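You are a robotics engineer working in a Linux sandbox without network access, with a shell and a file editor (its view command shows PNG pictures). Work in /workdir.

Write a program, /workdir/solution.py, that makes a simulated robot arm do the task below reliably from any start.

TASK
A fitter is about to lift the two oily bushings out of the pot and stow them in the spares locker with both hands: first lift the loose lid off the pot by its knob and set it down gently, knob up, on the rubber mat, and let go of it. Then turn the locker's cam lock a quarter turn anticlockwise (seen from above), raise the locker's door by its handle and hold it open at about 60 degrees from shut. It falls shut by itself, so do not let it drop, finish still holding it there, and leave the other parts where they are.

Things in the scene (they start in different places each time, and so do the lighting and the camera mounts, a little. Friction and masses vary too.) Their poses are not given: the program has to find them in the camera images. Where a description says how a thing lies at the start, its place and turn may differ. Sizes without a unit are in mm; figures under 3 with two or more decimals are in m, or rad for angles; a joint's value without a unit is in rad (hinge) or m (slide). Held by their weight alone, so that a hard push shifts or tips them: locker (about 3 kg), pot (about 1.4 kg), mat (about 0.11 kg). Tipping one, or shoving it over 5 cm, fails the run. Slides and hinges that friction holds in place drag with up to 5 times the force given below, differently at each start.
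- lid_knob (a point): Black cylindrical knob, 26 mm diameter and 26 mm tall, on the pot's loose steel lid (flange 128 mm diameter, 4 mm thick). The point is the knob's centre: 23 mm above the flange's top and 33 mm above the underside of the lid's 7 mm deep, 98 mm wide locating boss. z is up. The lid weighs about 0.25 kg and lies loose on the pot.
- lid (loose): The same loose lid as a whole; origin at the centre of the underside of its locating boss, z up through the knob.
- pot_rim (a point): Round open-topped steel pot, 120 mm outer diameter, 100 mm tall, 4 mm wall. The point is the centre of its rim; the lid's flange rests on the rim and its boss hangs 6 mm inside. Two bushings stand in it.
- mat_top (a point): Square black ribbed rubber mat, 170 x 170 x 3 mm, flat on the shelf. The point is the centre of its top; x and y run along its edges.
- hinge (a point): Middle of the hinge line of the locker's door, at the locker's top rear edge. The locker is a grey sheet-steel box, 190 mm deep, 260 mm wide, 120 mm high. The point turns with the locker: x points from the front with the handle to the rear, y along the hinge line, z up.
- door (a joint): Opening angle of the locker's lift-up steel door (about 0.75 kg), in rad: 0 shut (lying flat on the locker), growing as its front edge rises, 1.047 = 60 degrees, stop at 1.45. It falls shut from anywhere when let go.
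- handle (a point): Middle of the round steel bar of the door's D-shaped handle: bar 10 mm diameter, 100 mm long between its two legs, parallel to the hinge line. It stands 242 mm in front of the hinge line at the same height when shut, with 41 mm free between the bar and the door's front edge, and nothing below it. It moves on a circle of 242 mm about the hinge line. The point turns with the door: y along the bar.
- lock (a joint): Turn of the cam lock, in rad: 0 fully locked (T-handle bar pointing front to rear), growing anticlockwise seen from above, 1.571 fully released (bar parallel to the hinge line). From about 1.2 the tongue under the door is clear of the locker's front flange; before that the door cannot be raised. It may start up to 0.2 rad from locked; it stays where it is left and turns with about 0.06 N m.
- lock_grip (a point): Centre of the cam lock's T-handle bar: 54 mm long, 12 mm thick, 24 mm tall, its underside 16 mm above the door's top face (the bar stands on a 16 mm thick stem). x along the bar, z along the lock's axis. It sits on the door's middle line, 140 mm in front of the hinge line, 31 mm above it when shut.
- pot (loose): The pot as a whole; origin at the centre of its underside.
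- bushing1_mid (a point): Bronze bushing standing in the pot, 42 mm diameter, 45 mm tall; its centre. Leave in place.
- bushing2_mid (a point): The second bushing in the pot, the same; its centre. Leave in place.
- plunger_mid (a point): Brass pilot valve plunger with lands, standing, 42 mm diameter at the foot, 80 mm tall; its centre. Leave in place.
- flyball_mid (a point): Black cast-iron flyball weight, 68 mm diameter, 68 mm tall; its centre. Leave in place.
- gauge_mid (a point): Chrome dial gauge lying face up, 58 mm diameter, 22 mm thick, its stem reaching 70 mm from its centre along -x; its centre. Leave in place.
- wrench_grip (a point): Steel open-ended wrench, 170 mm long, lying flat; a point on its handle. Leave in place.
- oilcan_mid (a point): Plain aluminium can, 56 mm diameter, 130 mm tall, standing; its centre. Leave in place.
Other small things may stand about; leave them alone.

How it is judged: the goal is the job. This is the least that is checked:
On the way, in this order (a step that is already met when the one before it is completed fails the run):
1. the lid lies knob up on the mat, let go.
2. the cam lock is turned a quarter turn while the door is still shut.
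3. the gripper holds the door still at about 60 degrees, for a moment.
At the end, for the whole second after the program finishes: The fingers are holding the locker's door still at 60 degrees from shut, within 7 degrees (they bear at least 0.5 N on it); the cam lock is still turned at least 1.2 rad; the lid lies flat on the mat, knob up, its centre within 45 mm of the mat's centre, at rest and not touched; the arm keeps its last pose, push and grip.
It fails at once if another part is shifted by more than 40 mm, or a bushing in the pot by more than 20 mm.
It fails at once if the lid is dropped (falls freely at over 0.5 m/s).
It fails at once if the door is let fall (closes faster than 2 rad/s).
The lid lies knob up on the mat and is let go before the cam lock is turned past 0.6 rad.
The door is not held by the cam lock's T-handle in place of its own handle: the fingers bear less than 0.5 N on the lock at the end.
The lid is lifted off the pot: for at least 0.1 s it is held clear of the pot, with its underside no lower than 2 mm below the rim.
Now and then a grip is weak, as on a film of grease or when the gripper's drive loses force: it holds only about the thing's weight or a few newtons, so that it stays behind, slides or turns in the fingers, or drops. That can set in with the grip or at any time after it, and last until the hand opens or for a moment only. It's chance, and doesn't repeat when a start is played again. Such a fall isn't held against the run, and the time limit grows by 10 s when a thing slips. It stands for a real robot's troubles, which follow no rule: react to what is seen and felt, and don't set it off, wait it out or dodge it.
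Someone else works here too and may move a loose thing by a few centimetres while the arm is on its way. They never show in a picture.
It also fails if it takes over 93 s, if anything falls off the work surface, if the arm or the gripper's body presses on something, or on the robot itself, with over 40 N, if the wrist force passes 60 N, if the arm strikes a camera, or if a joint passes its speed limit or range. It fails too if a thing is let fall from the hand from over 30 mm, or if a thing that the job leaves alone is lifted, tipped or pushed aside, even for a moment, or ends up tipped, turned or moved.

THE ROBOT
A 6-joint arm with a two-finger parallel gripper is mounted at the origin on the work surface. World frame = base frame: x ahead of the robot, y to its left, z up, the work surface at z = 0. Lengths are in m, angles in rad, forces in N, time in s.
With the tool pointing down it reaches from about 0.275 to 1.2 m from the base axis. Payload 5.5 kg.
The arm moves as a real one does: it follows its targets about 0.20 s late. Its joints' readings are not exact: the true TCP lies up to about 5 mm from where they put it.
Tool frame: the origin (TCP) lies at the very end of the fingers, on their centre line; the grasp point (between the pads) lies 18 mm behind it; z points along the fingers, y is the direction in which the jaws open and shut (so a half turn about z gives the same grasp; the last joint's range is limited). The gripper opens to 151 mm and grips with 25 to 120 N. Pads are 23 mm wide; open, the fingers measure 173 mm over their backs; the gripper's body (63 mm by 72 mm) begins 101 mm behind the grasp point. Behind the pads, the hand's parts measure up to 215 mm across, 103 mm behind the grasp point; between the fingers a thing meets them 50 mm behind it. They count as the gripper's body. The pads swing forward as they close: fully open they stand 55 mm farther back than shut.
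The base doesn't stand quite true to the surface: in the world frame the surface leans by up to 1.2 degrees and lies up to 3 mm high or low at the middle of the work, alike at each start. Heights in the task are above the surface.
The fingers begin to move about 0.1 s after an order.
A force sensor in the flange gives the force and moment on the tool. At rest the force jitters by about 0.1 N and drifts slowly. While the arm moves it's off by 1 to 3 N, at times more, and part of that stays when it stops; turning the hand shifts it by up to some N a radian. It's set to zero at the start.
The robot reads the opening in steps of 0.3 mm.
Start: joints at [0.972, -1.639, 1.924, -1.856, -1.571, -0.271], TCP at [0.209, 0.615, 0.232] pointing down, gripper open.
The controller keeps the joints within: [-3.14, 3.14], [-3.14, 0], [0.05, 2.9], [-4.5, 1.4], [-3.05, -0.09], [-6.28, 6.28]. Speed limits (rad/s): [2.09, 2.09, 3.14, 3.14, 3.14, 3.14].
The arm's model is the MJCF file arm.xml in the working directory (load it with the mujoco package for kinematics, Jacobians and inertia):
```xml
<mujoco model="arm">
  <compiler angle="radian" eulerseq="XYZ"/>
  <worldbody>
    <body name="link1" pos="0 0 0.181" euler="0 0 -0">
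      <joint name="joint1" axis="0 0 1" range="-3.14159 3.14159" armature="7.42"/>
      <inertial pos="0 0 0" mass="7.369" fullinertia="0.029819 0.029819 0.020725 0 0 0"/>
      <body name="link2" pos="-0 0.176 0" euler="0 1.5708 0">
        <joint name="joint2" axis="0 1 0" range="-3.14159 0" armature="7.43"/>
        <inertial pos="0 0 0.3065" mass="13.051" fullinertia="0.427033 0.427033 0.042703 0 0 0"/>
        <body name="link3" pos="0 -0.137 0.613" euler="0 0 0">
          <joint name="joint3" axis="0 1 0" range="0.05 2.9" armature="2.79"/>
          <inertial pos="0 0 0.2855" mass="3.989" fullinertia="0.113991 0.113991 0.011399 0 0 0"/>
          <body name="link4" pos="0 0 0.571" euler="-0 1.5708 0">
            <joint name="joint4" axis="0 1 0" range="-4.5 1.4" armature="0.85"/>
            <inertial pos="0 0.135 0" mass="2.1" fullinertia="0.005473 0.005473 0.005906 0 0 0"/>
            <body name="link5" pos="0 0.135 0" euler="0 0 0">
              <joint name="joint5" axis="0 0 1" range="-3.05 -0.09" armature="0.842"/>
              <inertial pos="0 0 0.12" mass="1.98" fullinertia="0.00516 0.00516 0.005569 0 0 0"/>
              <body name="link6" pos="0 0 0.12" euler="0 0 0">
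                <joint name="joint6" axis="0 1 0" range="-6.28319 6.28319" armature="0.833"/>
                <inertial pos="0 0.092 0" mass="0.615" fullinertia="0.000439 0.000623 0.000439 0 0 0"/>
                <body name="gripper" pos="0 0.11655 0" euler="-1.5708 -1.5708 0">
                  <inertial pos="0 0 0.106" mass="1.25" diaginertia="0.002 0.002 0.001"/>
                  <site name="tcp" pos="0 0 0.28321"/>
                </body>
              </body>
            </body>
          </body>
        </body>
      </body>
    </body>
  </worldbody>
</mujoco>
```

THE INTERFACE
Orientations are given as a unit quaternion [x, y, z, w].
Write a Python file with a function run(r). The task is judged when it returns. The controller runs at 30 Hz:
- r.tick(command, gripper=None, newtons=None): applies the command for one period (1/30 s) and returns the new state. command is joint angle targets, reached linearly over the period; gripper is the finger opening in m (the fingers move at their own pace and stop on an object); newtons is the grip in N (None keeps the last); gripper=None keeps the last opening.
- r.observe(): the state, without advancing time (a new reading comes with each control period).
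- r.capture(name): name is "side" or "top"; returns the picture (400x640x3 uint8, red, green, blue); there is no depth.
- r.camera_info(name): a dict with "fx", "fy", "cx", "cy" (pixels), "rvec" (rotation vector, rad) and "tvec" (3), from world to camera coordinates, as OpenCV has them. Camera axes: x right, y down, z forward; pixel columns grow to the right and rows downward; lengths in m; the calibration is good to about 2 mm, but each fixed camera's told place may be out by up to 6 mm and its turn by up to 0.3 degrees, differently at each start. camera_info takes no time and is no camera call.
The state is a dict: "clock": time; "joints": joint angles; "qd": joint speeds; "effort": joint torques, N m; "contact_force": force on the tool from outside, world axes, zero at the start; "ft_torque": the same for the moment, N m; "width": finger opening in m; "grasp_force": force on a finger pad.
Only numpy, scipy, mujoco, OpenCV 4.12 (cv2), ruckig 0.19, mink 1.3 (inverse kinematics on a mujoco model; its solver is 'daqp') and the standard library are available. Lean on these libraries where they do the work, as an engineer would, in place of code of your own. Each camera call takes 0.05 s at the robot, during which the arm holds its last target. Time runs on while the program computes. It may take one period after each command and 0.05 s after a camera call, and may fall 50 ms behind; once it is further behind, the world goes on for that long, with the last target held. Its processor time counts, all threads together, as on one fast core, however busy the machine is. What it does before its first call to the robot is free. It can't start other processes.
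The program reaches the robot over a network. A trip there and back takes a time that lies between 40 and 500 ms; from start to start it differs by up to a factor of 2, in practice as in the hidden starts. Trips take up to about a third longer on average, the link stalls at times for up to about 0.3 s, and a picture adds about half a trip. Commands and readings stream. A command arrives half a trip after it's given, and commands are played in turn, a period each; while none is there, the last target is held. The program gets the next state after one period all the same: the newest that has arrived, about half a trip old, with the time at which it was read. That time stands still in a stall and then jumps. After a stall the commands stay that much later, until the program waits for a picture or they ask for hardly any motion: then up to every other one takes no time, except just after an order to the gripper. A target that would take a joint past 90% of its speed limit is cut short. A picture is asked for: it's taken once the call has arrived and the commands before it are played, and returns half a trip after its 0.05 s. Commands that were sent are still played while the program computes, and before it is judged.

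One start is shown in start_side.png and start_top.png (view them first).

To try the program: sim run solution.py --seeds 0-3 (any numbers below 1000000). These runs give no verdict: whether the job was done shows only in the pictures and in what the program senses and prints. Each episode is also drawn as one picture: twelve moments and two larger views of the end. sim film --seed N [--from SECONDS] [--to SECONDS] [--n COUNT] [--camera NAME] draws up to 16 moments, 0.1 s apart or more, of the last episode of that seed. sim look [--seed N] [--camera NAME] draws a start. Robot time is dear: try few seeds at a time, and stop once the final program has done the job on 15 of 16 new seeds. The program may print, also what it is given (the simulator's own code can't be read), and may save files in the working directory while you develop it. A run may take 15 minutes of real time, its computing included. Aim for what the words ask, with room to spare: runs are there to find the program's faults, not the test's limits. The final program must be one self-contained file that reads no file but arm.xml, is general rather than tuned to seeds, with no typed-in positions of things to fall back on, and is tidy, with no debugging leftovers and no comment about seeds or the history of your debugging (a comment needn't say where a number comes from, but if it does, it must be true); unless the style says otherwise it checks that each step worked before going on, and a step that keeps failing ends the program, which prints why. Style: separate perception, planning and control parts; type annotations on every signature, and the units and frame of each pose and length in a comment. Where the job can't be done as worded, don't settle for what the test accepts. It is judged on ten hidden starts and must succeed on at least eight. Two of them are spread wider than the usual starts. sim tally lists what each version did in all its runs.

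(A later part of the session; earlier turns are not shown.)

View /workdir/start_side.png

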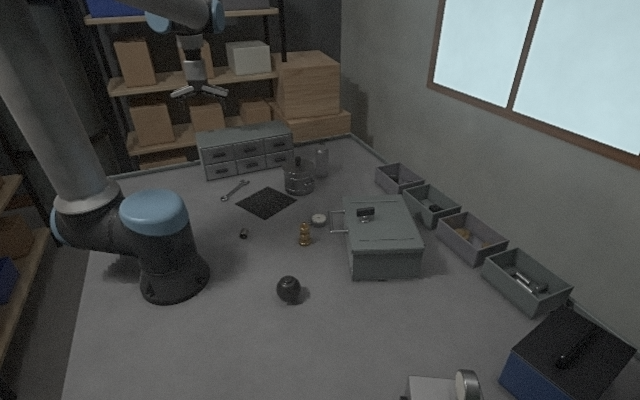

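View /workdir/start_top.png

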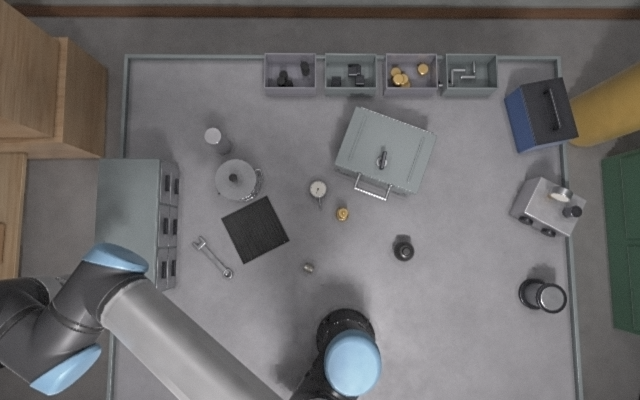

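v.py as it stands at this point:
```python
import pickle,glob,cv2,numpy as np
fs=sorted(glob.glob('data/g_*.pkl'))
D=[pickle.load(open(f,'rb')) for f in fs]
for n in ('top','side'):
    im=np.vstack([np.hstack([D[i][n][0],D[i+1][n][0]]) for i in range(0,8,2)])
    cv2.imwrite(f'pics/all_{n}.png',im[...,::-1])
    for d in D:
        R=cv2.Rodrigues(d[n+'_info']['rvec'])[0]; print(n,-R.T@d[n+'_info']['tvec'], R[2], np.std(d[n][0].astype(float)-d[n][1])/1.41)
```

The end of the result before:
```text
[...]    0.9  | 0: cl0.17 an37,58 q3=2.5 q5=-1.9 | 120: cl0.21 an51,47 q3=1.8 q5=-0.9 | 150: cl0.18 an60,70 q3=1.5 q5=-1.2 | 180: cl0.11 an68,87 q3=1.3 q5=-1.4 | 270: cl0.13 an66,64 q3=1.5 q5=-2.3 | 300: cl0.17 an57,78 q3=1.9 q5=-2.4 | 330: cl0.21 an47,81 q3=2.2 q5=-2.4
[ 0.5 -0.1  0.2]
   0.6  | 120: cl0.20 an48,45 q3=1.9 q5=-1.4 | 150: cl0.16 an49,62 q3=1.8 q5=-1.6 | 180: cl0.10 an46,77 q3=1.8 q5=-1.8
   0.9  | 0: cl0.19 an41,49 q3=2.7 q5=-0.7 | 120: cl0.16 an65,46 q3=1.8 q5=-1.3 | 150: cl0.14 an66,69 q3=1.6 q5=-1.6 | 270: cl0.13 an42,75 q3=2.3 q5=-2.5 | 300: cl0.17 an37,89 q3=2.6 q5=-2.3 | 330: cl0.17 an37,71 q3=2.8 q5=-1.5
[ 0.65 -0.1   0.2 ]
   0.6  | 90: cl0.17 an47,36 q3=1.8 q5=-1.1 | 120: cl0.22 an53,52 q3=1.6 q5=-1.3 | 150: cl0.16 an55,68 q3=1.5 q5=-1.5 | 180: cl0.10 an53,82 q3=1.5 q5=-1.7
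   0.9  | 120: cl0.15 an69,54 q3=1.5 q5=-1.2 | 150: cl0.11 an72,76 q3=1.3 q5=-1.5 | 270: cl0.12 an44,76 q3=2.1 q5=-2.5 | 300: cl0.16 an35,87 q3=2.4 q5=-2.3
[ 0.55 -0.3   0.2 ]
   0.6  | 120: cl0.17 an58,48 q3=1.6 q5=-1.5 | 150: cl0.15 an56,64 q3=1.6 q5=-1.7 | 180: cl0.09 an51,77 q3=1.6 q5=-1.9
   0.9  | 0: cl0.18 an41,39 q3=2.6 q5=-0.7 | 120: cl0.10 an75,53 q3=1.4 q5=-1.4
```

```bash
cd /workdir; cat > solution.py <<'E'
"""Put the pot's lid on the mat, release the locker's cam lock and hold its door open.

Units are m, rad, N and s. Unless a comment says otherwise, poses and lengths are in the
world frame (the arm's base frame); image positions are in pixels (column, row).

Perception fits outlines of the known shapes to the pictures, after correcting both cameras
from sightings of the fingertips. Planning turns the found poses into hand poses. Control
moves the arm and yields to what it feels. The job at the end ties the three together.
"""
from __future__ import annotations

from dataclasses import dataclass, replace
from enum import IntEnum
from typing import Any, Callable, Iterator, Sequence

import cv2
import mink
import mujoco
import numpy as np
import ruckig
from scipy.optimize import least_squares
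from scipy.spatial.transform import Rotation

Array = np.ndarray
UP = np.array([0.0, 0.0, 1.0])

# Sizes of the things, m.
KNOB_SIZE = 0.026            # diameter and height
KNOB_OVER_FLANGE = 0.023     # knob's centre above the flange's top
KNOB_OVER_BOSS = 0.033       # knob's centre above the lid's underside
KNOB_ON_POT = 0.127          # knob's centre above the work surface, lid on the pot
FLANGE_RADIUS = 0.064
MAT_SIDE, MAT_HEIGHT = 0.170, 0.003
TBAR_SIZE = np.array([0.054, 0.012, 0.024])
TBAR_HEIGHT = 0.151          # T-bar's centre above the work surface
HANDLE_DIAMETER = 0.010
DOOR_RADIUS = 0.242          # hinge line to handle
# Locker frame: origin at the T-bar's centre with the door shut, x to the rear, z up; m.
HINGE = np.array([0.140, 0.0, -0.031])
DOOR_TOP = -0.028
# Goals, rad.
LOCK_RELEASED = np.pi / 2
DOOR_OPEN = np.pi / 3


class StepFailed(Exception):
    """A step of the job cannot be completed; the message says why."""


# ======================================================================================
# Perception
# A placement is an array [x, y, z, yaw]: a thing's origin (m) and turn about z (rad), world.
# ======================================================================================

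class Camera:
    """Pinhole camera whose told pose is corrected by sightings of known world points."""

    TURN_SIGMA, SHIFT_SIGMA, PIXEL_SIGMA = 0.003, 0.004, 0.35  # rad, m, px

    def __init__(self, info: dict[str, Any]) -> None:
        self.matrix = np.array([[info["fx"], 0, info["cx"]], [0, info["fy"], info["cy"]], [0, 0, 1.0]])
        self.told_turn = Rotation.from_rotvec(info["rvec"])                 # world to camera
        self.told_centre = -self.told_turn.inv().apply(np.array(info["tvec"]))  # m, world
        self.points: list[Array] = []   # m, world
        self.pixels: list[Array] = []
        self._correct(np.zeros(6))

    def _correct(self, error: Array) -> None:
        """Apply a correction: turn (3) and shift (3), in units of their sigmas."""
        turn = Rotation.from_rotvec(error[:3] * self.TURN_SIGMA) * self.told_turn
        self.projection = self.matrix @ turn.as_matrix()
        self.centre = self.told_centre + error[3:] * self.SHIFT_SIGMA

    def add_sighting(self, point: Array, pixel: Array) -> None:
        """Refit the pose, given that `point` (m, world) was seen at `pixel`."""
        self.points.append(point)
        self.pixels.append(pixel)

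        def residuals(error: Array) -> Array:
            self._correct(error)
            miss = self.project(np.array(self.points)) - self.pixels
            return np.r_[miss.ravel() / self.PIXEL_SIGMA, error]

        self._correct(least_squares(residuals, np.zeros(6)).x)

    def project(self, points: Array) -> Array:
        """Pixels of points (m, world)."""
        rays = (points - self.centre) @ self.projection.T
        return rays[..., :2] / rays[..., 2:]

    def at_height(self, pixels: Array, z: float) -> Array:
        """Points (m, world) where the rays through the pixels reach height z (m)."""
        rays = np.c_[pixels, np.ones(len(pixels))] @ np.linalg.inv(self.projection).T
        return self.centre + rays * (z - self.centre[2]) / rays[:, 2:]


class View:
    """A picture as log brightness, in which contrasts depend little on the lighting."""

    def __init__(self, camera: Camera, picture: Array) -> None:
        self.camera = camera
        floor = 0.4 * float(np.median(picture[::4, ::4])) + 1.0
        self.image = cv2.GaussianBlur(np.log(picture.astype(np.float32) + floor), (0, 0), 0.6)

    def sample(self, pixels: Array) -> Array:
        """Colours at an array of pixel positions."""
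        rows = pixels.astype(np.float32).reshape(len(pixels), -1, 2)
        colours = cv2.remap(self.image, rows, None, cv2.INTER_LINEAR, borderMode=cv2.BORDER_REPLICATE)
        return colours.reshape(pixels.shape[:-1] + (3,))


class Edge(IntEnum):
    """How a part's outline shows in a picture."""
    STEP = 0   # any change of colour
    DARK = 1   # darker inside than outside
    LINE = 2   # thin bright line


CLEAR_CONTRAST = np.array([0.04, 0.12, 0.04])  # log contrast that counts half, for each Edge


@dataclass(frozen=True)
class Part:
    """A convex solid, or for Edge.LINE a polyline."""
    vertices: Array        # m, the thing's frame
    edge: Edge
    weight: float
    piece: float           # px, length of the pieces its outline is cut into
    top: float = np.inf    # m, the thing's frame: no outline shows above this z


@dataclass(frozen=True)
class Outline:
    """Short pieces of a thing's outline as one camera sees it."""
    ends: Array      # (pieces, 2, 3), m, the thing's frame
    edges: Array
    weights: Array


@dataclass(frozen=True)
class Found:
    """A placement (m and rad, world) and the share of the outline that supports it."""
    placement: Array
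    support: float


Shape = Sequence[Part]


def placed(placement: Array, points: Array) -> Array:
    """Points (m, the thing's frame) in the world frame, for one placement or a batch."""
    shape = placement.shape[:-1] + (1,) * (points.ndim - 1)
    x, y, z, yaw = (placement[..., i].reshape(shape) for i in range(4))
    cos, sin = np.cos(yaw), np.sin(yaw)
    return np.stack([x + cos * points[..., 0] - sin * points[..., 1],
                     y + sin * points[..., 0] + cos * points[..., 1], z + points[..., 2]], -1)


def block(xs: Sequence[float], ys: Sequence[float], zs: Sequence[float]) -> Array:
    """Corners (m) of a box or a rectangle."""
    return np.array([[x, y, z] for x in xs for y in ys for z in zs])


def cylinder(radius: float, zs: Sequence[float]) -> Array:
    """Points (m) on circles about the z axis."""
    angles = np.linspace(0, 2 * np.pi, 36, endpoint=False)
    return np.array([[radius * np.cos(a), radius * np.sin(a), z] for z in zs for a in angles])


def tbar(lock: float) -> Part:
    """The T-bar in the locker frame, with the lock turned by `lock` (rad)."""
    corners = block(*[(-size / 2, size / 2) for size in TBAR_SIZE])
    return Part(placed(np.array([0, 0, 0, lock]), corners), Edge.DARK, 2.0, 6.0)


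# Lid frame: origin at the knob's centre. Mat frame: origin at the centre of its top.
LID = (Part(cylinder(KNOB_SIZE / 2, (-KNOB_SIZE / 2, KNOB_SIZE / 2)), Edge.DARK, 2.0, 3.0),
       Part(cylinder(FLANGE_RADIUS, (-KNOB_OVER_FLANGE,)), Edge.STEP, 1.0, 5.0))
MAT = (Part(block((-MAT_SIDE / 2, MAT_SIDE / 2), (-MAT_SIDE / 2, MAT_SIDE / 2), (0,)), Edge.DARK, 1.0, 10.0),)
# The door's plate (its size was measured in pictures) and its handle, locker frame.
DOOR = (Part(block((-0.056, 0.142), (-0.134, 0.134), (DOOR_TOP,)), Edge.STEP, 1.0, 12.0),
        Part(HINGE + [[-0.198, -0.05, 0], [-DOOR_RADIUS, -0.05, 0], [-DOOR_RADIUS, 0.05, 0], [-0.198, 0.05, 0]],
             Edge.LINE, 2.0, 8.0))
LOCKER = (*DOOR, tbar(0.1))
# The shut fingertips (their thickness was measured in pictures), tool frame.
FINGERTIPS = block((-0.0115, 0.0115), (-0.007, 0.007), (-0.034, 0.0))


def outline_of(camera: Camera, shape: Shape, placement: Array) -> Outline:
    """Cut the silhouettes of a shape's parts into short pieces."""
    ends, edges, weights = [], [], []
    for part in shape:
        pixels = camera.project(placed(placement, part.vertices))
        chain = np.arange(len(pixels))
        if part.edge != Edge.LINE:
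            hull = cv2.convexHull(pixels.astype(np.float32), returnPoints=False).ravel()
            chain = np.r_[hull, hull[0]]
        arc = np.r_[0, np.cumsum(np.linalg.norm(np.diff(pixels[chain], axis=0), axis=1))]
        corners = arc if len(pixels) <= 8 else arc[[0, -1]]
        cuts = np.unique(np.concatenate([np.linspace(a, b, int(np.ceil((b - a) / part.piece)) + 1)
                                         for a, b in zip(corners, corners[1:])]))
        points = np.stack([np.interp(cuts, arc, part.vertices[chain, i]) for i in range(3)], -1)
        pieces = np.stack([points[:-1], points[1:]], 1)
        shown = pieces[..., 2].mean(1) < part.top
        ends.append(pieces[shown])
        edges.append(np.full(shown.sum(), part.edge))
        weights.append(part.weight * np.diff(cuts)[shown])
    return Outline(np.concatenate(ends), np.concatenate(edges), np.concatenate(weights))


def contrast_across(view: View, ends: Array, edges: Array, reach: float, step: float) -> tuple[Array, Array, Array]:
    """Contrast at offsets up to `reach` across each piece (all px): contrasts, offsets, normals."""
    along = ends[..., 1, :] - ends[..., 0, :]
    normals = along[..., ::-1] * [1, -1] / (np.linalg.norm(along, axis=-1, keepdims=True) + 1e-9)
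    one = round(1 / step)
    count = round(reach / step) + 2 * one
    offsets = np.arange(-count, count + 1) * step
    stations = ends[..., :1, :] + along[..., None, :] * np.array([[1 / 6], [1 / 2], [5 / 6]])
    profile = view.sample(stations[..., None, :] + normals[..., None, None, :] * offsets[:, None]).mean(-3)
    slope = profile[..., 3 * one:-one, :] - profile[..., one:-3 * one, :]
    ridge = profile[..., 2 * one:-2 * one, :] - (profile[..., 4 * one:, :] + profile[..., :-4 * one, :]) / 2
    contrast = np.choose(edges[:, None], [np.sqrt((slope ** 2).mean(-1)), slope.mean(-1), ridge.mean(-1)])
    return np.maximum(contrast, 0), offsets[2 * one:-2 * one], normals


def clarity(contrast: Array, edges: Array) -> Array:
    """How clearly each piece shows, from 0 to 1."""
    return contrast ** 2 / (contrast ** 2 + CLEAR_CONTRAST[edges] ** 2)


def support(view: View, outline: Outline, placements: Array, reach: float = 0.0) -> Array:
    """Share of the outline that shows within `reach` (px), for each placement."""
    ends = view.camera.project(placed(placements, outline.ends))
    contrast = contrast_across(view, ends, outline.edges, reach, 1.0)[0].max(-1)
    return clarity(contrast, outline.edges) @ outline.weights / outline.weights.sum()


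def rate(views: Sequence[View], shape: Shape, placement: Array) -> Found:
    """A placement with its mean support in the views."""
    shares = [support(view, outline_of(view.camera, shape, placement), placement) for view in views]
    return Found(placement, float(np.mean(shares)))


def match_edges(view: View, shape: Shape, placement: Array, reach: float) -> tuple[Array, Array, Array, Array]:
    """Pair outline points (m, the thing's frame) with edges nearby: points, pixels, normals, weights."""
    outline = outline_of(view.camera, shape, placement)
    ends = view.camera.project(placed(placement, outline.ends))
    contrast, offsets, normals = contrast_across(view, ends, outline.edges, reach, 0.5)
    inner = contrast[:, 1:-1]
    merit = (inner >= contrast[:, :-2]) * (inner > contrast[:, 2:]) * np.sqrt(inner)
    merit = merit * np.exp(-0.5 * (offsets[1:-1] / (0.6 * reach)) ** 2)
    best = merit.argmax(1) + 1
    before, peak, after = (contrast[np.arange(len(best)), best + k] for k in (-1, 0, 1))
    shift = offsets[best] + np.clip(0.25 * (before - after) / np.minimum(before - 2 * peak + after, -1e-9), -1, 1)
    weights = outline.weights * clarity(peak, outline.edges) * (merit.max(1) > 0)
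    return outline.ends.mean(1), ends.mean(1) + normals * shift[:, None], normals, weights


def refine(views: Sequence[View], shape: Shape, start: Array, sigma: Sequence[float],
           reaches: Sequence[float] = (3.0, 2.0, 2.0)) -> Found:
    """Fit a placement to the edges near `start`, which is trusted to `sigma` (m and rad)."""
    placement = start
    for reach in reaches:
        matches = [match_edges(view, shape, placement, reach) for view in views]

        def residuals(change: Array) -> Array:
            trial = start + change * sigma
            parts = [change]
            for view, (points, pixels, normals, weights) in zip(views, matches):
                miss = ((view.camera.project(placed(trial, points)) - pixels) * normals).sum(1) / (0.3 * reach)
                parts.append(np.sign(miss) * np.sqrt(0.2 * weights * np.log1p(miss ** 2)))
            return np.concatenate(parts)

        placement = start + least_squares(residuals, (placement - start) / sigma, max_nfev=6).x * sigma
    return rate(views, shape, placement)


def search(view: View, shape: Shape, start: Array, radius: float, pitch: float = 0.003) -> Found:
    """Best fit in one view within `radius` (m) of `start`, at the same height."""
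    steps = np.arange(-radius, radius + pitch / 2, pitch)
    trials = start + np.array([[x, y, 0, 0] for x in steps for y in steps])
    best = trials[support(view, outline_of(view.camera, shape, start), trials).argmax()]
    return refine([view], shape, best, (0.005, 0.005, 1e-5, 0.05))


def best_turn(view: View, shape: Shape, position: Array, yaws: Array, reach: float) -> Found:
    """Roughly the best of the yaws (rad) for a shape at `position` (m, world)."""
    trials = np.c_[np.tile(position, (len(yaws), 1)), yaws]
    shares = support(view, outline_of(view.camera, shape, trials[len(trials) // 2]), trials, reach)
    return Found(trials[shares.argmax()], float(shares.max()))


def dark_spots(view: View, z: float, size: float, count: int) -> Array:
    """The darkest spots of about `size` (px), as points (m, world) at height z within the arm's reach."""
    grey = view.image.mean(2)
    depth = cv2.GaussianBlur(grey, (0, 0), 2 * size) - cv2.GaussianBlur(grey, (0, 0), size)
    rows, columns = np.nonzero((depth == cv2.dilate(depth, np.ones((9, 9), np.uint8))) & (depth > 0.02))
    points = view.camera.at_height(np.c_[columns, rows], z)
    distance = np.hypot(points[:, 0], points[:, 1])
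    usable = (distance > 0.2) & (distance < 1.0) & (points[:, 0] > 0)
    return points[usable][np.argsort(-depth[rows, columns][usable])[:count]]


def strongest(fits: Sequence[Found], count: int) -> list[Found]:
    """The best supported fits, best first."""
    return sorted(fits, key=lambda fit: -fit.support)[:count]


def require(fits: Sequence[Found], least: float, name: str) -> Array:
    """Placement of the best fit, which must have at least the given support."""
    best = strongest(fits, 1)
    if not best or best[0].support < least:
        raise StepFailed(f"the {name} is not to be seen")
    return best[0].placement


def find_lid(top: View, side: View, heights: Sequence[float]) -> Array:
    """Placement of the lid, its knob being near one of the heights (m)."""
    fits = []
    for z in heights:
        spots = [np.r_[spot, 0] for spot in dark_spots(top, z, 2.4, 80)]
        rough = [Found(p, float(support(top, outline_of(top.camera, LID, p), p, 2.0))) for p in spots]
        fits += [refine([top], LID, fit.placement, (0.01, 0.01, 1e-5, 1e-5)) for fit in strongest(rough, 4)]
    both = [Found(fit.placement, 0.75 * fit.support + 0.25 * search(side, LID, fit.placement, 0.024).support)
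            for fit in strongest(fits, 3)]
    return require(both, 0.55, "lid")


def find_mat(top: View) -> Array:
    """Placement of the mat."""
    rough = [best_turn(top, MAT, spot, np.arange(0, np.pi / 2, 0.1), 6.0)
             for spot in dark_spots(top, MAT_HEIGHT, 12.0, 8)]
    return require([refine([top], MAT, fit.placement, (0.03, 0.03, 1e-5, 0.3), (8.0, 6.0, 4.0, 2.0))
                    for fit in strongest(rough, 3)], 0.6, "mat")


def find_locker(top: View, side: View) -> Array:
    """Placement of the shut locker, whose handle must face more to the arm than away."""
    rough = [best_turn(side, DOOR, spot, np.arctan2(spot[1], spot[0]) + np.arange(-1.6, 1.6, 0.08), 2.0)
             for spot in dark_spots(side, TBAR_HEIGHT, 3.0, 40)]
    fits = []
    for fit in strongest(rough, 5):
        from_side = search(side, LOCKER, fit.placement, 0.012, 0.004)
        from_top = search(top, LOCKER, from_side.placement, 0.028, 0.004)
        fits.append(Found(from_top.placement, (from_top.support + from_side.support) / 2))
    return require(fits, 0.5, "locker")


def triangulate(top: View, side: View, shape: Shape, rough: Array, height_sigma: float) -> Array:
    """Placement from both corrected cameras; the height of `rough` is trusted to `height_sigma` (m)."""
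    start = search(top, shape, rough, 0.015).placement
    ray = (start[:3] - top.camera.centre) / (start[2] - top.camera.centre[2])
    rises = np.linspace(-2.5, 2.5, 21)
    trials = start + np.outer(rises * height_sigma, np.r_[ray, 0])
    shares = support(side, outline_of(side.camera, shape, start), trials) - 0.01 * rises ** 2
    return refine([top, side], shape, trials[shares.argmax()], (0.01, 0.01, height_sigma, 0.05)).placement


def moved_to(side: View, shape: Shape, placement: Array) -> Array | None:
    """Rough new placement of a thing that clearly no longer lies at `placement`, else None."""
    here = refine([side], shape, placement, (0.002, 0.002, 1e-5, 0.01), (2.0,))
    best = search(side, shape, placement, 0.06, 0.004)
    far = np.linalg.norm((best.placement - placement)[:2]) > 0.01
    return best.placement if far and best.support > here.support + 0.06 else None


def lock_angle(views: Sequence[View], locker: Array) -> float:
    """Turn of the cam lock (rad) on a locker at the given placement."""
    angles = np.arange(-0.1, 1.75, 0.05)
    shares = [refine(views, [tbar(angle)], locker, (0.001, 0.001, 0.001, 1e-5), (2.0,)).support for angle in angles]
    return float(angles[np.argmax(shares)])


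def lid_sag(side: View, knob: Array) -> float:
    """How far (m) the held lid hangs below the place `knob` (m, world) where it was gripped."""
    sags = np.arange(-0.004, 0.026, 0.001)
    trials = np.c_[knob - np.outer(sags, UP), np.zeros(len(sags))]
    return float(sags[support(side, outline_of(side.camera, LID[1:], trials[0]), trials).argmax()])


def find_fingertips(view: View, hand: Pose) -> Array | None:
    """Pixel of the TCP from the outline of the shut fingertips, or None if they don't show."""
    corners = hand.turn.apply(FINGERTIPS)
    whole = outline_of(view.camera, [Part(corners, Edge.DARK, 1.0, 3.0)], np.r_[hand.position, 0])
    free = hand.turn.inv().apply(whole.ends.mean(1))[:, 2] > -0.024
    tips = Outline(whole.ends[free], whole.edges[free], whole.weights[free])
    shifts = np.mgrid[-8:8.1:0.25, -8:8.1:0.25].reshape(2, -1).T
    ends = view.camera.project(hand.position + tips.ends) + shifts[:, None, None]
    contrast = contrast_across(view, ends, tips.edges, 0.0, 1.0)[0][..., 0]
    best = (np.sqrt(contrast) @ tips.weights).argmax()
    if clarity(contrast[best], tips.edges) @ tips.weights < 0.5 * tips.weights.sum():
        return None
    return view.camera.project(hand.position) + shifts[best]


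def backdrop_clutter(view: View, points: Array) -> Array:
    """How unfit the picture behind each point (m, world) is as a backdrop for dark fingers."""
    patch = np.mgrid[-10:11:2, -10:11:2].reshape(2, -1).T
    grey = view.sample(view.camera.project(points)[:, None] + patch).mean(-1)
    return np.ptp(grey, axis=1) + np.maximum(np.median(view.image[::4, ::4]) + 0.1 - grey.min(1), 0)


# ======================================================================================
# Planning
# ======================================================================================

TRAVEL_HEIGHT = 0.215    # m, TCP height that clears everything on the work surface
CARRY_HEIGHT = 0.150     # m, the carried lid's underside
KNOB_DEPTH = 0.013       # m, TCP below the knob's centre
TBAR_DEPTH = 0.008       # m, TCP below the T-bar's centre
HANDLE_DEPTH = 0.018     # m, TCP below the handle's axis
HOVER = 0.025            # m, TCP above the top of a thing before going down to it
SIGHTING_HEIGHT = 0.20   # m, TCP
# Leaning the fingers this way (rotation vector, rad, world) takes the wrist out of both cameras' way.
SIGHTING_LEAN = 0.7 * np.array([np.sin(np.radians(140)), -np.cos(np.radians(140)), 0.0])


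@dataclass(frozen=True)
class Pose:
    """Pose of the tool frame."""
    position: Array   # m, world
    turn: Rotation    # tool to world

    def shifted(self, shift: Array) -> Pose:
        """The pose moved by `shift` (m, world)."""
        return replace(self, position=self.position + shift)

    def at_height(self, z: float) -> Pose:
        """The pose moved to height z (m, world)."""
        return self.shifted((z - self.position[2]) * UP)

    def turned(self, angle: float) -> Pose:
        """The pose turned anticlockwise by `angle` (rad) about the vertical through the TCP."""
        return replace(self, turn=Rotation.from_rotvec(angle * UP) * self.turn)


def hand_pose(position: Array, fingers: Array, jaws: Array, near: Pose) -> Pose:
    """TCP at `position` (m), z along `fingers`, y along +-`jaws`, whichever is closer to `near`; world."""
    y = jaws / np.linalg.norm(jaws)
    if y @ near.turn.apply([0, 1, 0]) < 0:
        y = -y
    return Pose(position, Rotation.from_matrix(np.c_[np.cross(y, fingers), y, fingers]))


def heading(yaw: float) -> Array:
    """Level unit vector (world) at `yaw` (rad)."""
    return np.array([np.cos(yaw), np.sin(yaw), 0.0])


def sighting_poses(views: Sequence[View], target: Array, near: Pose) -> Iterator[Pose]:
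    """Hand poses close to `target` (m, world) with a plain backdrop in both views, best first."""
    steps = np.arange(-0.24, 0.25, 0.02)
    points = np.array([[target[0] + x, target[1] + y, SIGHTING_HEIGHT] for x in steps for y in steps])
    distance = np.hypot(points[:, 0], points[:, 1])
    points = points[(distance > 0.38) & (distance < 0.78)]
    cost = sum(backdrop_clutter(view, points) for view in views) + 1.5 * np.linalg.norm(points - target, axis=1)
    fingers = Rotation.from_rotvec(SIGHTING_LEAN).apply(-UP)
    for _ in range(3):
        point = points[cost.argmin()]
        yield hand_pose(point, fingers, np.cross(fingers, point - views[0].camera.centre), near)
        cost[np.linalg.norm(points - point, axis=1) < 0.06] = np.inf


def knob_grasp(lid: Array, side: Camera, near: Pose) -> Pose:
    """Grasp from above that leaves the knob in the side camera's sight, between the fingers."""
    return hand_pose(lid[:3] - KNOB_DEPTH * UP, -UP, np.cross(UP, lid[:3] - side.centre), near)


def tbar_grasp(locker: Array, lock: float, near: Pose) -> Pose:
    """Grasp from above across the T-bar, with the lock at `lock` (rad)."""
    return hand_pose(locker[:3] - TBAR_DEPTH * UP, -UP, heading(locker[3] + lock + np.pi / 2), near)


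def handle_point(locker: Array, door: float) -> Array:
    """Middle of the handle's bar (m, world) with the door open by `door` (rad)."""
    return placed(locker, HINGE + DOOR_RADIUS * np.array([-np.cos(door), 0.0, np.sin(door)]))


def handle_grasp(locker: Array, near: Pose) -> Pose:
    """Grasp from above across the handle; the round bar turns between the pads as the door rises."""
    return hand_pose(handle_point(locker, 0.0) - HANDLE_DEPTH * UP, -UP, heading(locker[3]), near)


def progress(length: float, speed: float, acceleration: float) -> Array:
    """Share of a path of `length` (m) covered after each control period, from rest to rest."""
    if length < 1e-6:
        return np.ones(1)
    move, trajectory = ruckig.InputParameter(1), ruckig.Trajectory(1)
    move.current_position, move.target_position = [0.0], [length]
    move.max_velocity, move.max_acceleration, move.max_jerk = [speed], [acceleration], [6 * acceleration]
    ruckig.Ruckig(1).calculate(move, trajectory)
    times = np.minimum(np.arange(PERIOD, trajectory.duration + PERIOD, PERIOD), trajectory.duration)
    return np.array([trajectory.at_time(t)[0][0] for t in times]) / length


def straight_path(start: Pose, goal: Pose, speed: float, acceleration: float) -> Iterator[Pose]:
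    """One pose per control period along a straight line; a turn of 1 rad counts as 0.25 m."""
    shift, turn = goal.position - start.position, (goal.turn * start.turn.inv()).as_rotvec()
    for share in progress(max(np.linalg.norm(shift), 0.25 * np.linalg.norm(turn)), speed, acceleration):
        yield Pose(start.position + share * shift, Rotation.from_rotvec(share * turn) * start.turn)


def door_path(start: Pose, locker: Array, begin: float, end: float) -> Iterator[tuple[float, Pose]]:
    """Door angle (rad) and hand pose per control period, for a hand on the handle at angle `begin`."""
    for share in progress(abs(end - begin) * DOOR_RADIUS, 0.06, 0.08):
        door = begin + share * (end - begin)
        yield door, start.shifted(handle_point(locker, door) - handle_point(locker, begin))


# ======================================================================================
# Control
# ======================================================================================

PERIOD = 1 / 30          # s
SENSOR_LEVER = 0.39      # m, from the point the moment is read about to the pads (measured)
YIELD_RATE = 0.0003      # m/s per N of sideways force
GRIP_FORCE = 30.0        # N


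class Arm:
    """Streams hand poses and gripper orders to the robot and reads its senses."""

    def __init__(self, robot: Any) -> None:
        self.robot = robot
        model = mujoco.MjModel.from_xml_path("arm.xml")
        self.commanded, self.measured = mink.Configuration(model), mink.Configuration(model)
        self.task = mink.FrameTask("tcp", "site", position_cost=1.0, orientation_cost=0.3)
        self.state = robot.observe()
        self.commanded.update(self.state["joints"])
        self.target = self.pose()
        self.moment_zero = np.zeros(3)   # N m, world

    def pose(self) -> Pose:
        """Hand pose according to the latest joint readings."""
        self.measured.update(self.state["joints"])
        frame = self.measured.get_transform_frame_to_world("tcp", "site")
        return Pose(frame.translation(), Rotation.from_matrix(frame.rotation().as_matrix()))

    def step(self, target: Pose, width: float | None = None) -> None:
        """Command a hand pose, and optionally a finger opening (m), for one period."""
        turn = mink.SO3.from_matrix(target.turn.as_matrix())
        self.task.set_target(mink.SE3.from_rotation_and_translation(turn, target.position))
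        for _ in range(2):
            self.commanded.integrate_inplace(mink.solve_ik(self.commanded, [self.task], 1.0, "daqp", 1e-9), 1.0)
        self.target = target
        self.state = self.robot.tick(self.commanded.q, width, GRIP_FORCE)

    def move(self, goal: Pose, speed: float = 0.4, acceleration: float = 0.9, width: float | None = None,
             until: Callable[[], bool] | None = None) -> bool:
        """Move in a straight line (m/s, m/s^2); False if `until` cut the move short."""
        for pose in straight_path(self.target, goal, speed, acceleration):
            self.step(pose, width)
            width = None
            if until is not None and until():
                return False
        return True

    def travel(self, goal: Pose, width: float | None = None) -> None:
        """Go to `goal` over the top of everything, and come to rest there."""
        if self.target.position[2] < TRAVEL_HEIGHT - 0.02:
            self.move(self.target.at_height(TRAVEL_HEIGHT))
        self.move(goal.at_height(max(goal.position[2], TRAVEL_HEIGHT - 0.02)), width=width)
        self.move(goal)
        self.settle()

    def hold(self, seconds: float) -> list[dict[str, Any]]:
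        """Keep the target for a while; returns the states read."""
        states = []
        for _ in range(round(seconds / PERIOD)):
            self.step(self.target)
            states.append(self.state)
        return states

    def settle(self) -> None:
        """Wait until the arm has caught up with its target, for at most 1.5 s."""
        for _ in range(45):
            self.step(self.target)
            if np.abs(self.state["joints"] - self.commanded.q).max() < 5e-4:
                return

    def open_to(self, width: float) -> None:
        """Open the fingers to `width` (m) and wait for them."""
        self.step(self.target, width)
        for _ in range(75):
            if self.state["width"] > width - 0.003:
                return
            self.step(self.target)
        raise StepFailed("the fingers do not open")

    def tare(self) -> None:
        """Take the present moment as that of a free hand."""
        self.moment_zero = np.mean([state["ft_torque"] for state in self.hold(0.1)], axis=0)

    def side_force(self) -> Array:
        """Level force (N, world) on the downward fingers, from the moment, which drifts least."""
        moment = self.state["ft_torque"] - self.moment_zero
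        return np.array([-moment[1], moment[0], 0.0]) / SENSOR_LEVER

    def give(self, slack: float) -> Array:
        """This period's shift (m, world) that yields to side force beyond `slack` (N)."""
        force = self.side_force()
        size = np.linalg.norm(force)
        return force / max(size, 1e-9) * np.clip(size - slack, 0.0, 15.0) * YIELD_RATE * PERIOD

    def holds(self, size: float, tolerance: float = 0.004) -> bool:
        """Whether the pads press on something `size` (m) thick."""
        return abs(self.state["width"] - size) < tolerance and self.state["grasp_force"] > 1.0

    def reach_down(self, goal: Pose) -> bool:
        """Lower the open fingers round a thing; backs off and returns False if they meet it."""
        start = self.target
        clear = self.move(goal, 0.04, 0.4, until=lambda: self.state["grasp_force"] > 2.0)
        if clear:
            self.settle()
        if not clear or self.state["grasp_force"] > 2.0:
            self.step(self.pose())
            self.move(start)
            return False
        return True

    def grip(self, size: float) -> bool:
        """Close slowly on a thing `size` (m) thick, centring on it by feel; True if it is held."""
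        self.tare()
        width = min(self.state["width"], size + 0.016)
        for _ in range(150):
            if np.linalg.norm(self.side_force()) < 4.0:
                width -= 0.02 * PERIOD
            self.step(self.target.shifted(self.give(0.3)), width)
            if width < size - 0.002:
                break
        self.step(self.target, 0.0)
        for period in range(60):
            self.step(self.target.shifted(self.give(0.3)))
            firm = self.state["grasp_force"] > 0.6 * GRIP_FORCE
            if period > 12 and firm and np.linalg.norm(self.side_force()) < 1.5:
                break
        return self.holds(size)

    def touch_down(self, depth: float) -> bool:
        """Creep down at most `depth` (m) until what is held rests on something; True if it does."""
        floor = self.target.at_height(self.target.position[2] - depth)
        while self.target.position[2] > floor.position[2] + 1e-4:
            free = [state["contact_force"][2] for state in self.hold(0.2)]

            def loaded() -> bool:
                force = self.state["contact_force"][2]
                free.append(force)
                return force - np.median(free[-30:]) > 2.5

            self.move(floor, 0.004, 0.1, until=loaded)
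            level = np.median(free[-30:])
            self.step(self.target.at_height(max(self.pose().position[2] - 0.0005, floor.position[2])))
            if np.mean([state["contact_force"][2] for state in self.hold(0.6)[-5:]]) - level > 1.5:
                return True
        return False


# ======================================================================================
# The job
# ======================================================================================

ATTEMPTS = 4
LID_TOLERANCE = 0.022    # m, lid's centre from the mat's


class Job:
    """The steps in their order, each checked and repeated if it did not work."""

    def __init__(self, robot: Any) -> None:
        self.robot = robot
        self.arm = Arm(robot)
        self.cameras = {name: Camera(robot.camera_info(name)) for name in ("top", "side")}
        self.parked = self.arm.target   # leaves the work in sight of both cameras
        self.top, self.side = self.view("top"), self.view("side")
        # Placements, m and rad, world.
        self.lid = find_lid(self.top, self.side, [KNOB_ON_POT])
        self.mat = find_mat(self.top)
        self.locker = find_locker(self.top, self.side)

    def report(self, message: str) -> None:
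        """Print a line of progress."""
        print(f"{self.arm.state['clock']:5.1f} s  {message}")

    def view(self, name: str) -> View:
        """Take a picture."""
        return View(self.cameras[name], self.robot.capture(name))

    def survey(self) -> None:
        """Move the arm out of the way and take fresh pictures."""
        self.arm.travel(self.parked)
        self.top, self.side = self.view("top"), self.view("side")

    def calibrate_near(self, target: Array) -> None:
        """Correct both cameras by showing them the fingertips close to `target` (m, world)."""
        for pose in sighting_poses([self.top, self.side], target, self.arm.target):
            self.arm.travel(pose, width=0.0)
            hand = self.arm.pose()
            pixels = {name: find_fingertips(self.view(name), hand) for name in self.cameras}
            if all(pixel is not None for pixel in pixels.values()):
                for name, pixel in pixels.items():
                    self.cameras[name].add_sighting(hand.position, pixel)
                return
        raise StepFailed("the cameras cannot make out the fingertips")

    def repeat(self, step: Callable[[], str | None], name: str) -> None:
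        """Try a step, which returns what went wrong or None, until it works."""
        for _ in range(ATTEMPTS):
            trouble = step()
            self.report(f"{name}: {trouble or 'done'}")
            if trouble is None:
                return
        raise StepFailed(f"{name} failed {ATTEMPTS} times; the last time, {trouble}")

    # ---- lid ----

    def locate_lid_and_mat(self, heights: Sequence[float]) -> None:
        """Place both from the latest survey, the knob being near one of the heights (m)."""
        self.lid = triangulate(self.top, self.side, LID, find_lid(self.top, self.side, heights), 0.008)
        self.mat = triangulate(self.top, self.side, MAT, find_mat(self.top), 0.006)

    def carry_lid(self) -> str | None:
        """Pick the lid up by its knob and set it down on the mat."""
        arm = self.arm
        grasp = knob_grasp(self.lid, self.cameras["side"], arm.target)
        arm.travel(grasp.at_height(self.lid[2] + KNOB_SIZE / 2 + HOVER), width=0.064)
        if moved_to(self.view("side"), LID, self.lid) is not None:
            return "the lid has been moved"
        if not arm.reach_down(grasp):
            return "the fingers met something above the knob"
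        if not arm.grip(KNOB_SIZE):
            return "the fingers missed the knob"

        def lost() -> bool:
            return arm.state["width"] < KNOB_SIZE - 0.008

        drop = KNOB_OVER_BOSS - KNOB_DEPTH   # m, the lid's underside below the TCP
        high = arm.target.at_height(CARRY_HEIGHT + drop)
        over_mat = replace(high, position=np.r_[self.mat[:2], high.position[2]])
        if not (arm.move(high, 0.1, 0.3, until=lost) and arm.move(over_mat, 0.25, 0.5, until=lost)):
            return "the lid slipped out"
        arm.settle()
        side = self.view("side")
        sag = max(lid_sag(side, arm.target.position + KNOB_DEPTH * UP), 0.0)
        moved = moved_to(side, MAT, self.mat)
        if moved is not None:
            self.mat = moved
            arm.move(replace(high, position=np.r_[self.mat[:2], high.position[2]]), 0.25, 0.5)
        if not arm.move(arm.target.at_height(self.mat[2] + drop + sag + 0.008), 0.1, 0.3, until=lost):
            return "the lid slipped out"
        arm.settle()
        if lost():
            return "the lid slipped out"
        if not arm.touch_down(sag + 0.022):
            return "the mat was not felt under the lid"
        return None

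    def put_lid_on_mat(self) -> str | None:
        """Carry the lid, let go, and see from out of the way where it lies."""
        trouble = self.carry_lid()
        self.arm.open_to(0.05)
        self.survey()
        self.locate_lid_and_mat([KNOB_OVER_BOSS, KNOB_ON_POT])
        offset = self.lid[:3] - self.mat[:3] - KNOB_OVER_BOSS * UP
        if np.linalg.norm(offset[:2]) < LID_TOLERANCE and abs(offset[2]) < 0.025:
            return None
        return trouble or "the lid lies off the middle of the mat"

    # ---- locker ----

    def locate_locker(self) -> None:
        """Place the locker and read its lock from the latest survey."""
        rough = find_locker(self.top, self.side)
        self.locker = triangulate(self.top, self.side, DOOR, rough, 0.008)
        self.lock = lock_angle([self.top, self.side], self.locker)

    def hover_at_locker(self, pose: Pose, width: float) -> bool:
        """Go to `pose` with the fingers `width` (m) apart; False, after a new survey, if the locker has moved."""
        self.arm.travel(pose, width)
        if moved_to(self.view("side"), DOOR, self.locker) is None:
            return True
        self.survey()
        self.locate_locker()
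        return False

    def release_lock(self) -> str | None:
        """Turn the T-bar until it is parallel to the hinge line."""
        arm = self.arm
        grasp = tbar_grasp(self.locker, self.lock, arm.target)
        hover_height = self.locker[2] + TBAR_SIZE[2] / 2 + HOVER
        if not self.hover_at_locker(grasp.at_height(hover_height), 0.044):
            return "the locker has been moved"
        if not arm.reach_down(grasp):
            self.survey()
            self.locate_locker()
            return "the fingers met something above the T-bar"
        if arm.grip(TBAR_SIZE[1]):
            shift = np.zeros(3)
            for pose in straight_path(arm.target, arm.target.turned(LOCK_RELEASED - self.lock), 0.15, 0.3):
                shift += arm.give(1.0)
                arm.step(pose.shifted(shift))
            for _ in range(20):
                arm.step(arm.target.shifted(arm.give(1.0)))
        aligned = arm.holds(TBAR_SIZE[1], 0.002)
        arm.open_to(0.044)
        arm.move(arm.target.at_height(hover_height + 0.015))
        arm.settle()
        self.lock = lock_angle([self.view("side")], self.locker)
        if abs(self.lock - LOCK_RELEASED) < (0.25 if aligned else 0.08):
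            return None
        return f"the lock stands at {self.lock:.2f} rad"

    def open_door(self) -> str | None:
        """Raise the door by its handle and hold it there."""
        arm = self.arm
        grasp = handle_grasp(self.locker, arm.target)
        if not self.hover_at_locker(grasp.shifted((HANDLE_DEPTH + HANDLE_DIAMETER / 2 + HOVER) * UP), 0.036):
            return "the locker has been moved"
        if not arm.reach_down(grasp):
            self.survey()
            self.locate_locker()
            return "the fingers met something above the handle"
        if arm.grip(HANDLE_DIAMETER):
            shift = np.zeros(3)
            for door, pose in door_path(arm.target, self.locker, 0.0, DOOR_OPEN):
                shift = np.clip(shift + arm.give(3.0), -0.008, 0.008)
                arm.step(pose.shifted(shift))
                if arm.state["width"] < HANDLE_DIAMETER - 0.005:
                    break
            arm.hold(1.5)
            if arm.holds(HANDLE_DIAMETER):
                return None
        arm.open_to(0.036)
        return "the handle slipped out"

    def do(self) -> None:
        """Do the whole job."""
        self.calibrate_near(self.lid[:3])
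        self.locate_lid_and_mat([KNOB_ON_POT])
        self.repeat(self.put_lid_on_mat, "lid onto the mat")
        self.calibrate_near(self.locker[:3])
        self.locate_locker()
        self.repeat(self.release_lock, "releasing the lock")
        self.repeat(self.open_door, "opening the door")


def run(r: Any) -> None:
    """Entry point."""
    try:
        Job(r).do()
    except StepFailed as failure:
        print(f"Stopped: {failure}")
E
cat > devtail.py <<'E'

_run=run
def run(r):
    import pickle,time,sys
    rec={'info':[r.camera_info(n) for n in('top','side')],'log':[],'pics':[],'calls':[]}
    class W:
        w=None
        def observe(s): return r.observe()
        def camera_info(s,n): return r.camera_info(n)
        def tick(s,q,g=None,n=None):
            st=r.tick(q,g,n); s.w=s.w if g is None else g
            f=sys._getframe(2); names=[f.f_code.co_name,f.f_back.f_code.co_name]
            rec['log'].append(('/'.join(names),np.array(q),s.w,st)); return st
        def capture(s,n):
            im=r.capture(n); rec['pics'].append((n,im,r.observe())); return im
    G=globals()
    def wrap(name):
        f=G[name]
        def g(*a):
            t=time.process_time(); o=f(*a); ex=''
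            if name=='find_fingertips' and o is not None: ex=o-a[0].camera.project(a[1].position)
            rec['calls'].append((name,len(rec['pics']),o)); print('        ',name,o,ex,'(%.2fs)'%(time.process_time()-t)); return o
        G[name]=g
    np.set_printoptions(precision=4,suppress=True)
    for n in 'find_fingertips triangulate moved_to lock_angle lid_sag'.split(): wrap(n)
    og=Arm.grip
    def grip(s,size):
        p=s.target.position; o=og(s,size); print('         grip %.1fs'%s.state['clock'],o,'shift mm',(s.target.position-p)*1e3,'w %.1f F %.1f'%(s.state['width']*1e3,s.state['grasp_force'])); return o
    Arm.grip=grip
    ot=Arm.touch_down
    def td(s,d):
        p=s.target.position; o=ot(s,d); print('         touch %.1fs'%s.state['clock'],o,'after mm %.1f'%((p-s.target.position)[2]*1e3)); return o
    Arm.touch_down=td
    try: _run(W())
    finally:
        name='data/r_%d.pkl'%(time.time_ns()//1000%10**10); pickle.dump(rec,open(name,'wb')); print(name)
E
cat > t1.py <<'E'
from solution import *
import solution as S, pickle,glob,time
np.set_printoptions(precision=4,suppress=True)
rq=S.require
def req(f,l,n):
    print('  ',n,[round(x.support,2) for x in strongest(f,4)],end=''); return rq(f,l,n)
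S.require=req
for f in sorted(glob.glob('data/g_*.pkl')):
    d=pickle.load(open(f,'rb')); V=[View(Camera(d[n+'_info']),d[n][0]) for n in('top','side')]
    for fn in (lambda:find_lid(*V,[.127,.033]),lambda:find_mat(V[0]),lambda:find_locker(*V)):
        t=time.process_time(); p=fn(); print(p,'%.2f'%(time.process_time()-t))
E
OMP_NUM_THREADS=1 python t1.py
```

```text
   lid [0.95, 0.64, 0.59][ 0.5303  0.349   0.127  -0.    ] 0.28
   mat [0.94, 0.37, 0.21][0.6463 0.1351 0.003  1.1027] 0.08
   locker [0.44, 0.42, 0.41, 0.4]
Traceback (most recent call last):
  File "/workdir/t1.py", line 11, in <module>
    t=time.process_time(); p=fn(); print(p,'%.2f'%(time.process_time()-t))
                             ~~^^
  File "/workdir/t1.py", line 10, in <lambda>
    for fn in (lambda:find_lid(*V,[.127,.033]),lambda:find_mat(V[0]),lambda:find_locker(*V)):
                                                                            ~~~~~~~~~~~^^^^
  File "/workdir/solution.py", line 346, in find_locker
    return require(fits, 0.5, "locker")
  File "/workdir/t1.py", line 6, in req
    print('  ',n,[round(x.support,2) for x in strongest(f,4)],end=''); return rq(f,l,n)
                                                                              ~~^^^^^^^
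  File "/workdir/solution.py", line 313, in require
    raise StepFailed(f"the {name} is not to be seen")
solution.StepFailed: the locker is not to be seen
```

```bash
cd /workdir; python - <<'E'
s=open('solution.py').read()
s=s.replace('''LOCKER = (*DOOR, tbar(0.1))
''','''LOCKER = (*DOOR, tbar(0.1))
# The middle of the plate is plain: edges there speak against a fit.
PLAIN_DOOR = (*DOOR, Part(block((0.06, 0.115), (-0.06, 0.06), (DOOR_TOP,)), Edge.STEP, -2.0, 12.0))
''')
s=s.replace("@ outline.weights / outline.weights.sum()","@ outline.weights / np.maximum(outline.weights, 0).sum()")
s=s.replace("best_turn(side, DOOR, spot","best_turn(side, PLAIN_DOOR, spot").replace("+ np.arange(-1.6, 1.6, 0.08), 2.0)","+ np.arange(-1.6, 1.6, 0.08), 3.0)")
open('solution.py','w').write(s)
E
cat >> t1.py <<'E'
    print('      rough',[(round(x.support,2),round(float(np.linalg.norm((x.placement-p)[:2])),3)) for x in strongest([best_turn(V[1], PLAIN_DOOR, spot, np.arctan2(spot[1], spot[0]) + np.arange(-1.6, 1.6, 0.08), 3.0) for spot in dark_spots(V[1], TBAR_HEIGHT, 3.0, 40)],4)], np.linalg.norm(dark_spots(V[1], TBAR_HEIGHT, 3.0, 80)-p[:3],axis=1).argmin())
E
OMP_NUM_THREADS=1 python t1.py
```

```text
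   lid [0.95, 0.64, 0.59][ 0.5303  0.349   0.127  -0.    ] 0.29
   mat [0.94, 0.37, 0.21][0.6463 0.1351 0.003  1.1027] 0.09
   locker [0.41, 0.39, 0.33, 0.32]
Traceback (most recent call last):
  File "/workdir/t1.py", line 11, in <module>
    t=time.process_time(); p=fn(); print(p,'%.2f'%(time.process_time()-t))
                             ~~^^
  File "/workdir/t1.py", line 10, in <lambda>
    for fn in (lambda:find_lid(*V,[.127,.033]),lambda:find_mat(V[0]),lambda:find_locker(*V)):
                                                                            ~~~~~~~~~~~^^^^
  File "/workdir/solution.py", line 348, in find_locker
    return require(fits, 0.5, "locker")
  File "/workdir/t1.py", line 6, in req
    print('  ',n,[round(x.support,2) for x in strongest(f,4)],end=''); return rq(f,l,n)
                                                                              ~~^^^^^^^
  File "/workdir/solution.py", line 315, in require
    raise StepFailed(f"the {name} is not to be seen")
solution.StepFailed: the locker is not to be seen
```

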